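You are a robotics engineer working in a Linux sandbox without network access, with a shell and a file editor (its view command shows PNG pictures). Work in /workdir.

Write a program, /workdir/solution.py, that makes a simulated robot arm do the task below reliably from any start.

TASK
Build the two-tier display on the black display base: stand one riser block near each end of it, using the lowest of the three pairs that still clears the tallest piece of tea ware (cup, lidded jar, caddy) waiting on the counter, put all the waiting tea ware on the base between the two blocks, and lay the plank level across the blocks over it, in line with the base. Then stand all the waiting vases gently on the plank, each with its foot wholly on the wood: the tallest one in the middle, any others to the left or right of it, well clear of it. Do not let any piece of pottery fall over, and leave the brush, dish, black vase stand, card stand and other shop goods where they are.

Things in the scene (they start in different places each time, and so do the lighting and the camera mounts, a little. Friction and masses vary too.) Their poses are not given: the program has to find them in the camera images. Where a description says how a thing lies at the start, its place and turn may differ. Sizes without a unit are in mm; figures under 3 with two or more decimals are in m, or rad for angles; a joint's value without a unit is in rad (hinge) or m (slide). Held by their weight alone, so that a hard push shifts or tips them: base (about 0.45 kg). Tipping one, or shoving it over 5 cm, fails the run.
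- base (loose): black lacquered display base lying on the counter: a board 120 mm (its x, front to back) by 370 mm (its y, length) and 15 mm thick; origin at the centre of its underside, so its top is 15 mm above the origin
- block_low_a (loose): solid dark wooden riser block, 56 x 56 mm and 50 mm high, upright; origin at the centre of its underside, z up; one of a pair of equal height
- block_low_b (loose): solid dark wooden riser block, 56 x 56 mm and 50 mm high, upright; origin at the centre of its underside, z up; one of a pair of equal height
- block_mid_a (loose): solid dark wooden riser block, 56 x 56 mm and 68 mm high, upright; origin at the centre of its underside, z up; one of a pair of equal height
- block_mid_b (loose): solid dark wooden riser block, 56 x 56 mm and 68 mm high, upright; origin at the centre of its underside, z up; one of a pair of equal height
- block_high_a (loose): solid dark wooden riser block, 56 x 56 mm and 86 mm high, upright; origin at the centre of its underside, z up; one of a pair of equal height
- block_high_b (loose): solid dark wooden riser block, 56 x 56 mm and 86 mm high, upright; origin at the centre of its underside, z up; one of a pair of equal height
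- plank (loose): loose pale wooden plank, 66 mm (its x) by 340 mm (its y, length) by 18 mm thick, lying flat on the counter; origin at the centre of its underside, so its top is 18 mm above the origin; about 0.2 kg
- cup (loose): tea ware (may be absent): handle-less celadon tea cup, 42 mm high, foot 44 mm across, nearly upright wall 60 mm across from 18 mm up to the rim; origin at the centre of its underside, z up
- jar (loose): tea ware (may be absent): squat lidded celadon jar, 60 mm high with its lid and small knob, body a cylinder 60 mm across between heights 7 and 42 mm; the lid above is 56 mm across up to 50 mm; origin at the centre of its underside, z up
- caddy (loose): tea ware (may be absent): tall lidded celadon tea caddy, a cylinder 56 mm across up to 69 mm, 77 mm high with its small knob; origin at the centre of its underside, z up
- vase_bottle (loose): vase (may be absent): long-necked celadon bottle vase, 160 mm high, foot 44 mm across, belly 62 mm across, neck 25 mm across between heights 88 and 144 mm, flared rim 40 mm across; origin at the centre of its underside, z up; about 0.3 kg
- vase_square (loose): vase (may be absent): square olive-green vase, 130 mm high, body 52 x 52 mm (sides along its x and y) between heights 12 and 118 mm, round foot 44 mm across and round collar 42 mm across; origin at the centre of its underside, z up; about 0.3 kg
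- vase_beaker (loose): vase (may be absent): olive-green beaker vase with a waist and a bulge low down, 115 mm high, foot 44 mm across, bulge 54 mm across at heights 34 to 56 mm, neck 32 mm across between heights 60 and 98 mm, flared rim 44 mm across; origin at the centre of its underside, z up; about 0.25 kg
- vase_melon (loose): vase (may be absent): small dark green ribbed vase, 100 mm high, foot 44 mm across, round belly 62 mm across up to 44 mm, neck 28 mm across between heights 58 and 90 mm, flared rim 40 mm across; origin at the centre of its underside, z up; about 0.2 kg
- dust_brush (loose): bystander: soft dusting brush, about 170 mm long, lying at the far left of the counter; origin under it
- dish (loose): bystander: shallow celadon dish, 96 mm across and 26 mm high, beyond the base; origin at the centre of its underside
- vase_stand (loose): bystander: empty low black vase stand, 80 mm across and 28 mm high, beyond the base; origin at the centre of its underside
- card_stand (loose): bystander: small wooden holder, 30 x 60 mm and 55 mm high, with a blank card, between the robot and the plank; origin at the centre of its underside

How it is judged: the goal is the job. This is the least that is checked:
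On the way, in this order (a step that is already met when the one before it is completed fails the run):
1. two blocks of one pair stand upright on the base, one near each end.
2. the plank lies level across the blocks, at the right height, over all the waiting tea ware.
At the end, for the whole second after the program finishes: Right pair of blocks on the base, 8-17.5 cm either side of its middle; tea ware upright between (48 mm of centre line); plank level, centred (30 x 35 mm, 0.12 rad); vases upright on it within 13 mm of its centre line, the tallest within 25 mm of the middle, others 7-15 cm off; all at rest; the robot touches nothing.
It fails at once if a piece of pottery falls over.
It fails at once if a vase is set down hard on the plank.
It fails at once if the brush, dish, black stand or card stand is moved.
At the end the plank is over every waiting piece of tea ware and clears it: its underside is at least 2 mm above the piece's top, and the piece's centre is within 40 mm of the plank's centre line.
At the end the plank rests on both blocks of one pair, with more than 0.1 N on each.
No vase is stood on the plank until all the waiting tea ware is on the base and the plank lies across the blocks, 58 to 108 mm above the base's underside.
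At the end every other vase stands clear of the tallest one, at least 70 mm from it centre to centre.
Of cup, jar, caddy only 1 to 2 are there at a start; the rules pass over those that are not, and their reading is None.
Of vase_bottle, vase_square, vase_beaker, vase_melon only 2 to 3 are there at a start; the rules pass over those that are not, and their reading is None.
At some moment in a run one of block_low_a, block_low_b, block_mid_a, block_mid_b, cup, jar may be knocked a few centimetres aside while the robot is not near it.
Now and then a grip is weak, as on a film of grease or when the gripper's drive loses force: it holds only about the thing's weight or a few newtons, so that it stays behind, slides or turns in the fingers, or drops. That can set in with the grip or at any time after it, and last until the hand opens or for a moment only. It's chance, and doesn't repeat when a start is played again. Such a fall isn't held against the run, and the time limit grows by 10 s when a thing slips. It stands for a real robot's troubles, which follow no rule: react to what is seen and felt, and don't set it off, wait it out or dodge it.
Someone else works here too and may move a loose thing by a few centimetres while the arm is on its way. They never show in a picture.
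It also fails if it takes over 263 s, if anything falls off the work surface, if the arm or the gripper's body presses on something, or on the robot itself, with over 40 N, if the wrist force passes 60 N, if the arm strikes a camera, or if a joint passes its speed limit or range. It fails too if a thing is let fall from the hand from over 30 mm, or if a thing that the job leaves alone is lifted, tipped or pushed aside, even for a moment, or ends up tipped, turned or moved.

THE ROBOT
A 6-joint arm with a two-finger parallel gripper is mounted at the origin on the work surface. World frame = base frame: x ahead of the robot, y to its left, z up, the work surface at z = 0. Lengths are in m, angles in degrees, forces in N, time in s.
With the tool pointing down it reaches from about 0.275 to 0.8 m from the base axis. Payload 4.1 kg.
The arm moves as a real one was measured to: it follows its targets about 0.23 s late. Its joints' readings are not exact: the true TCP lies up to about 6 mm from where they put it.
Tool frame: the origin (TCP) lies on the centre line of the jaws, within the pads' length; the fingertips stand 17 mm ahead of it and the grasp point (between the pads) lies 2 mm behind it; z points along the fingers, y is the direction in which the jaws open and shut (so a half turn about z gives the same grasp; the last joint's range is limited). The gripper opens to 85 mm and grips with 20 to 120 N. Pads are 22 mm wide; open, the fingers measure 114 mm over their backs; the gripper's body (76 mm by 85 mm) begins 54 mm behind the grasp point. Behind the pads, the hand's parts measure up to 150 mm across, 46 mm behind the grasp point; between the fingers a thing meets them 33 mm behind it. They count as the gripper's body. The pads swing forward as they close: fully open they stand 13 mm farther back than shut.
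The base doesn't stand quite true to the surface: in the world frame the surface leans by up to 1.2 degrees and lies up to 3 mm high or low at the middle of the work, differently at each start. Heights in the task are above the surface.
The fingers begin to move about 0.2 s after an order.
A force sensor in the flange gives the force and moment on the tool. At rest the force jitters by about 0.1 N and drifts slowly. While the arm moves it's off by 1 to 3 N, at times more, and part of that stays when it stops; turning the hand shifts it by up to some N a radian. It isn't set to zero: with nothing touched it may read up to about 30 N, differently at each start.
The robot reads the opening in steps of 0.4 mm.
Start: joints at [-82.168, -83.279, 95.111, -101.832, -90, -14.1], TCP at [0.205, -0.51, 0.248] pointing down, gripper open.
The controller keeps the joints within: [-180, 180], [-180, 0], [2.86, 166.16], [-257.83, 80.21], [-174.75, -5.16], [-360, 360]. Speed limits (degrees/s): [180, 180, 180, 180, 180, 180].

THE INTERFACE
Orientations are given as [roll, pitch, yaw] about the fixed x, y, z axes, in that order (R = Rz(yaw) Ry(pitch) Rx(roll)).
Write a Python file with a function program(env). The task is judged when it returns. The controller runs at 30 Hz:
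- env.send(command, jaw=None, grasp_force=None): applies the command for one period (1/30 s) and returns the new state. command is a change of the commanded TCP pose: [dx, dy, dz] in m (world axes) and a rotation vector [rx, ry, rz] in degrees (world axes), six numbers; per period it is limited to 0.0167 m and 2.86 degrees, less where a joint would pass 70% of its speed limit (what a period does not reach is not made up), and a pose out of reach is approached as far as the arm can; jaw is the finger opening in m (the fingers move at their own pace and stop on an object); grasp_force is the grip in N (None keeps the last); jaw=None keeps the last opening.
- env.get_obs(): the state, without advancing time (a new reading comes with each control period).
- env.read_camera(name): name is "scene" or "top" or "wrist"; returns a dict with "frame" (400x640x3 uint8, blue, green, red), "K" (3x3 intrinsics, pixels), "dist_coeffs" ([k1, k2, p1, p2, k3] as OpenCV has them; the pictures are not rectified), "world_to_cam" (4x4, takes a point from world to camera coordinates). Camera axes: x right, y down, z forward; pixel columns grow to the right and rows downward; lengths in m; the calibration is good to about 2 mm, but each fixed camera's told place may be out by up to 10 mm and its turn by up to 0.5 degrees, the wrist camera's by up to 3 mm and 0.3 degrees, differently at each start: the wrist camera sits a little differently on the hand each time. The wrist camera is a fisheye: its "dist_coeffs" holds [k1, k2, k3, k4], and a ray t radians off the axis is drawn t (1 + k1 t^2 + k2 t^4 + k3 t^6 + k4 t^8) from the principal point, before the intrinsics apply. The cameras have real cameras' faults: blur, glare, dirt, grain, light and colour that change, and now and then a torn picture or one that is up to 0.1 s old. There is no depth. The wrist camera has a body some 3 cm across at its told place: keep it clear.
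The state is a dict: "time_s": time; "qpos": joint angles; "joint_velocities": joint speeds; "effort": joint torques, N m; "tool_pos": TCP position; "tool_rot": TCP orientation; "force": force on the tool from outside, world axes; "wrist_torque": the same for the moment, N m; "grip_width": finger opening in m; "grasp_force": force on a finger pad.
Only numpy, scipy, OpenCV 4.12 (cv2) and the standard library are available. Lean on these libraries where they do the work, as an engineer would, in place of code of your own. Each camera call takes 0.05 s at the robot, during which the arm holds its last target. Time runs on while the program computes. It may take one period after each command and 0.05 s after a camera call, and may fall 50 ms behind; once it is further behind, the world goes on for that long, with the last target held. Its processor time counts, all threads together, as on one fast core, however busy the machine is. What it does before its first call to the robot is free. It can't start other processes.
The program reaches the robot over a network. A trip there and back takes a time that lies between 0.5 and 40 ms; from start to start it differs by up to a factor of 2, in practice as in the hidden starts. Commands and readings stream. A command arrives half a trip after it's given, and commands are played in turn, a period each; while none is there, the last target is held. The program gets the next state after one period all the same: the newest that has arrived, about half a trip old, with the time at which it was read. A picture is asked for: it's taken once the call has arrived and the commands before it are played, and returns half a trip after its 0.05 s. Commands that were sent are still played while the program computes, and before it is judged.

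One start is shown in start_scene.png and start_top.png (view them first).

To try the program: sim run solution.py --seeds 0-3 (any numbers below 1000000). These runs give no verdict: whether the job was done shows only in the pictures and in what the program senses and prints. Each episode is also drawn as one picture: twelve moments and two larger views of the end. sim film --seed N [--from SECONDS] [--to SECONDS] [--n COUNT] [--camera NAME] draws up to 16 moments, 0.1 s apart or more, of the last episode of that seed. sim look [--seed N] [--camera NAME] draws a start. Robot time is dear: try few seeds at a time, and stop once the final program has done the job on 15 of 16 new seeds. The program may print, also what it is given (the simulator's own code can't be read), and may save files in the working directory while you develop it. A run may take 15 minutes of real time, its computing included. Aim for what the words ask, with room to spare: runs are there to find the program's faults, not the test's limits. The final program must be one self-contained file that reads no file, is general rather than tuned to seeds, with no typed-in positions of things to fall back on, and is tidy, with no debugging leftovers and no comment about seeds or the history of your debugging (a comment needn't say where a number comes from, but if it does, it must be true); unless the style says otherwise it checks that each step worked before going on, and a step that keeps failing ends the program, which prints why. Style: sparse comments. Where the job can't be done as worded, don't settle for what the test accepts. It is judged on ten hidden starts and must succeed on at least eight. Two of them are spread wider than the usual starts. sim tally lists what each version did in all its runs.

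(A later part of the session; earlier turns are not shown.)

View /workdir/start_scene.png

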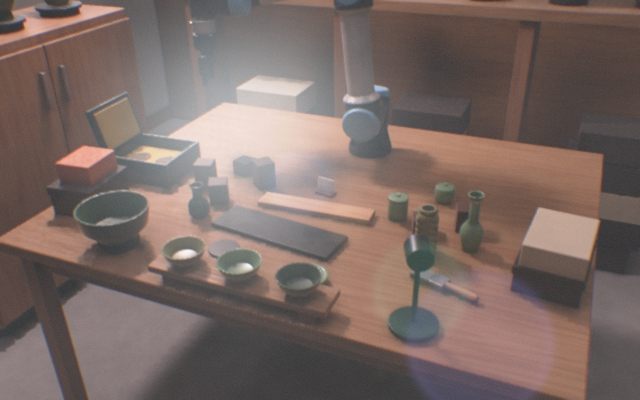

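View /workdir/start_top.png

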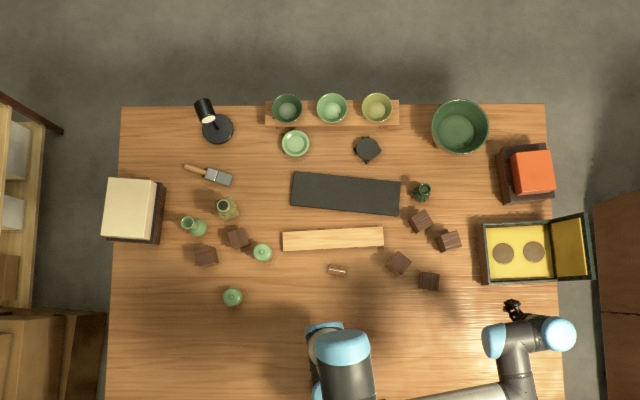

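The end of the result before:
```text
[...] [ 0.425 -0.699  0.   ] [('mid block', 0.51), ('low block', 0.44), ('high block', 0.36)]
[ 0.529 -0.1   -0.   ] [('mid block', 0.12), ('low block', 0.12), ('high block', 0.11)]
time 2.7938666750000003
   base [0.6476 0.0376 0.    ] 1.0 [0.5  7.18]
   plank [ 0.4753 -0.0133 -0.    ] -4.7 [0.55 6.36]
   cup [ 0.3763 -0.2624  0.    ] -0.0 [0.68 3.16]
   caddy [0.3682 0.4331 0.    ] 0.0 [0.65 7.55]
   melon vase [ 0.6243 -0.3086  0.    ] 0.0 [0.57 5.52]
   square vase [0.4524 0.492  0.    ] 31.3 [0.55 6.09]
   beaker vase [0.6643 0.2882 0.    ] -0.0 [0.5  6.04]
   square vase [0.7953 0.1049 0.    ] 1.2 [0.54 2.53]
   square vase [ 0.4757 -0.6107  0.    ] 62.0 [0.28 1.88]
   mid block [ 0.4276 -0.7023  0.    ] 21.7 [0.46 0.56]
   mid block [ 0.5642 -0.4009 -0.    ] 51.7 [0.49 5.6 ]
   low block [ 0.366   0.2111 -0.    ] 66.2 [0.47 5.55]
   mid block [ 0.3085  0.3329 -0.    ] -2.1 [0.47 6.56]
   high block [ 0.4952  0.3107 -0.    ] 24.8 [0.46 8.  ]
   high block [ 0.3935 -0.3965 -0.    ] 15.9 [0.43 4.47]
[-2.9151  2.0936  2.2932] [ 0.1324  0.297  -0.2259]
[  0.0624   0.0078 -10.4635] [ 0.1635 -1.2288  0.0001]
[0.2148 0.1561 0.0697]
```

View /workdir/o3.png

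View /workdir/o0.png

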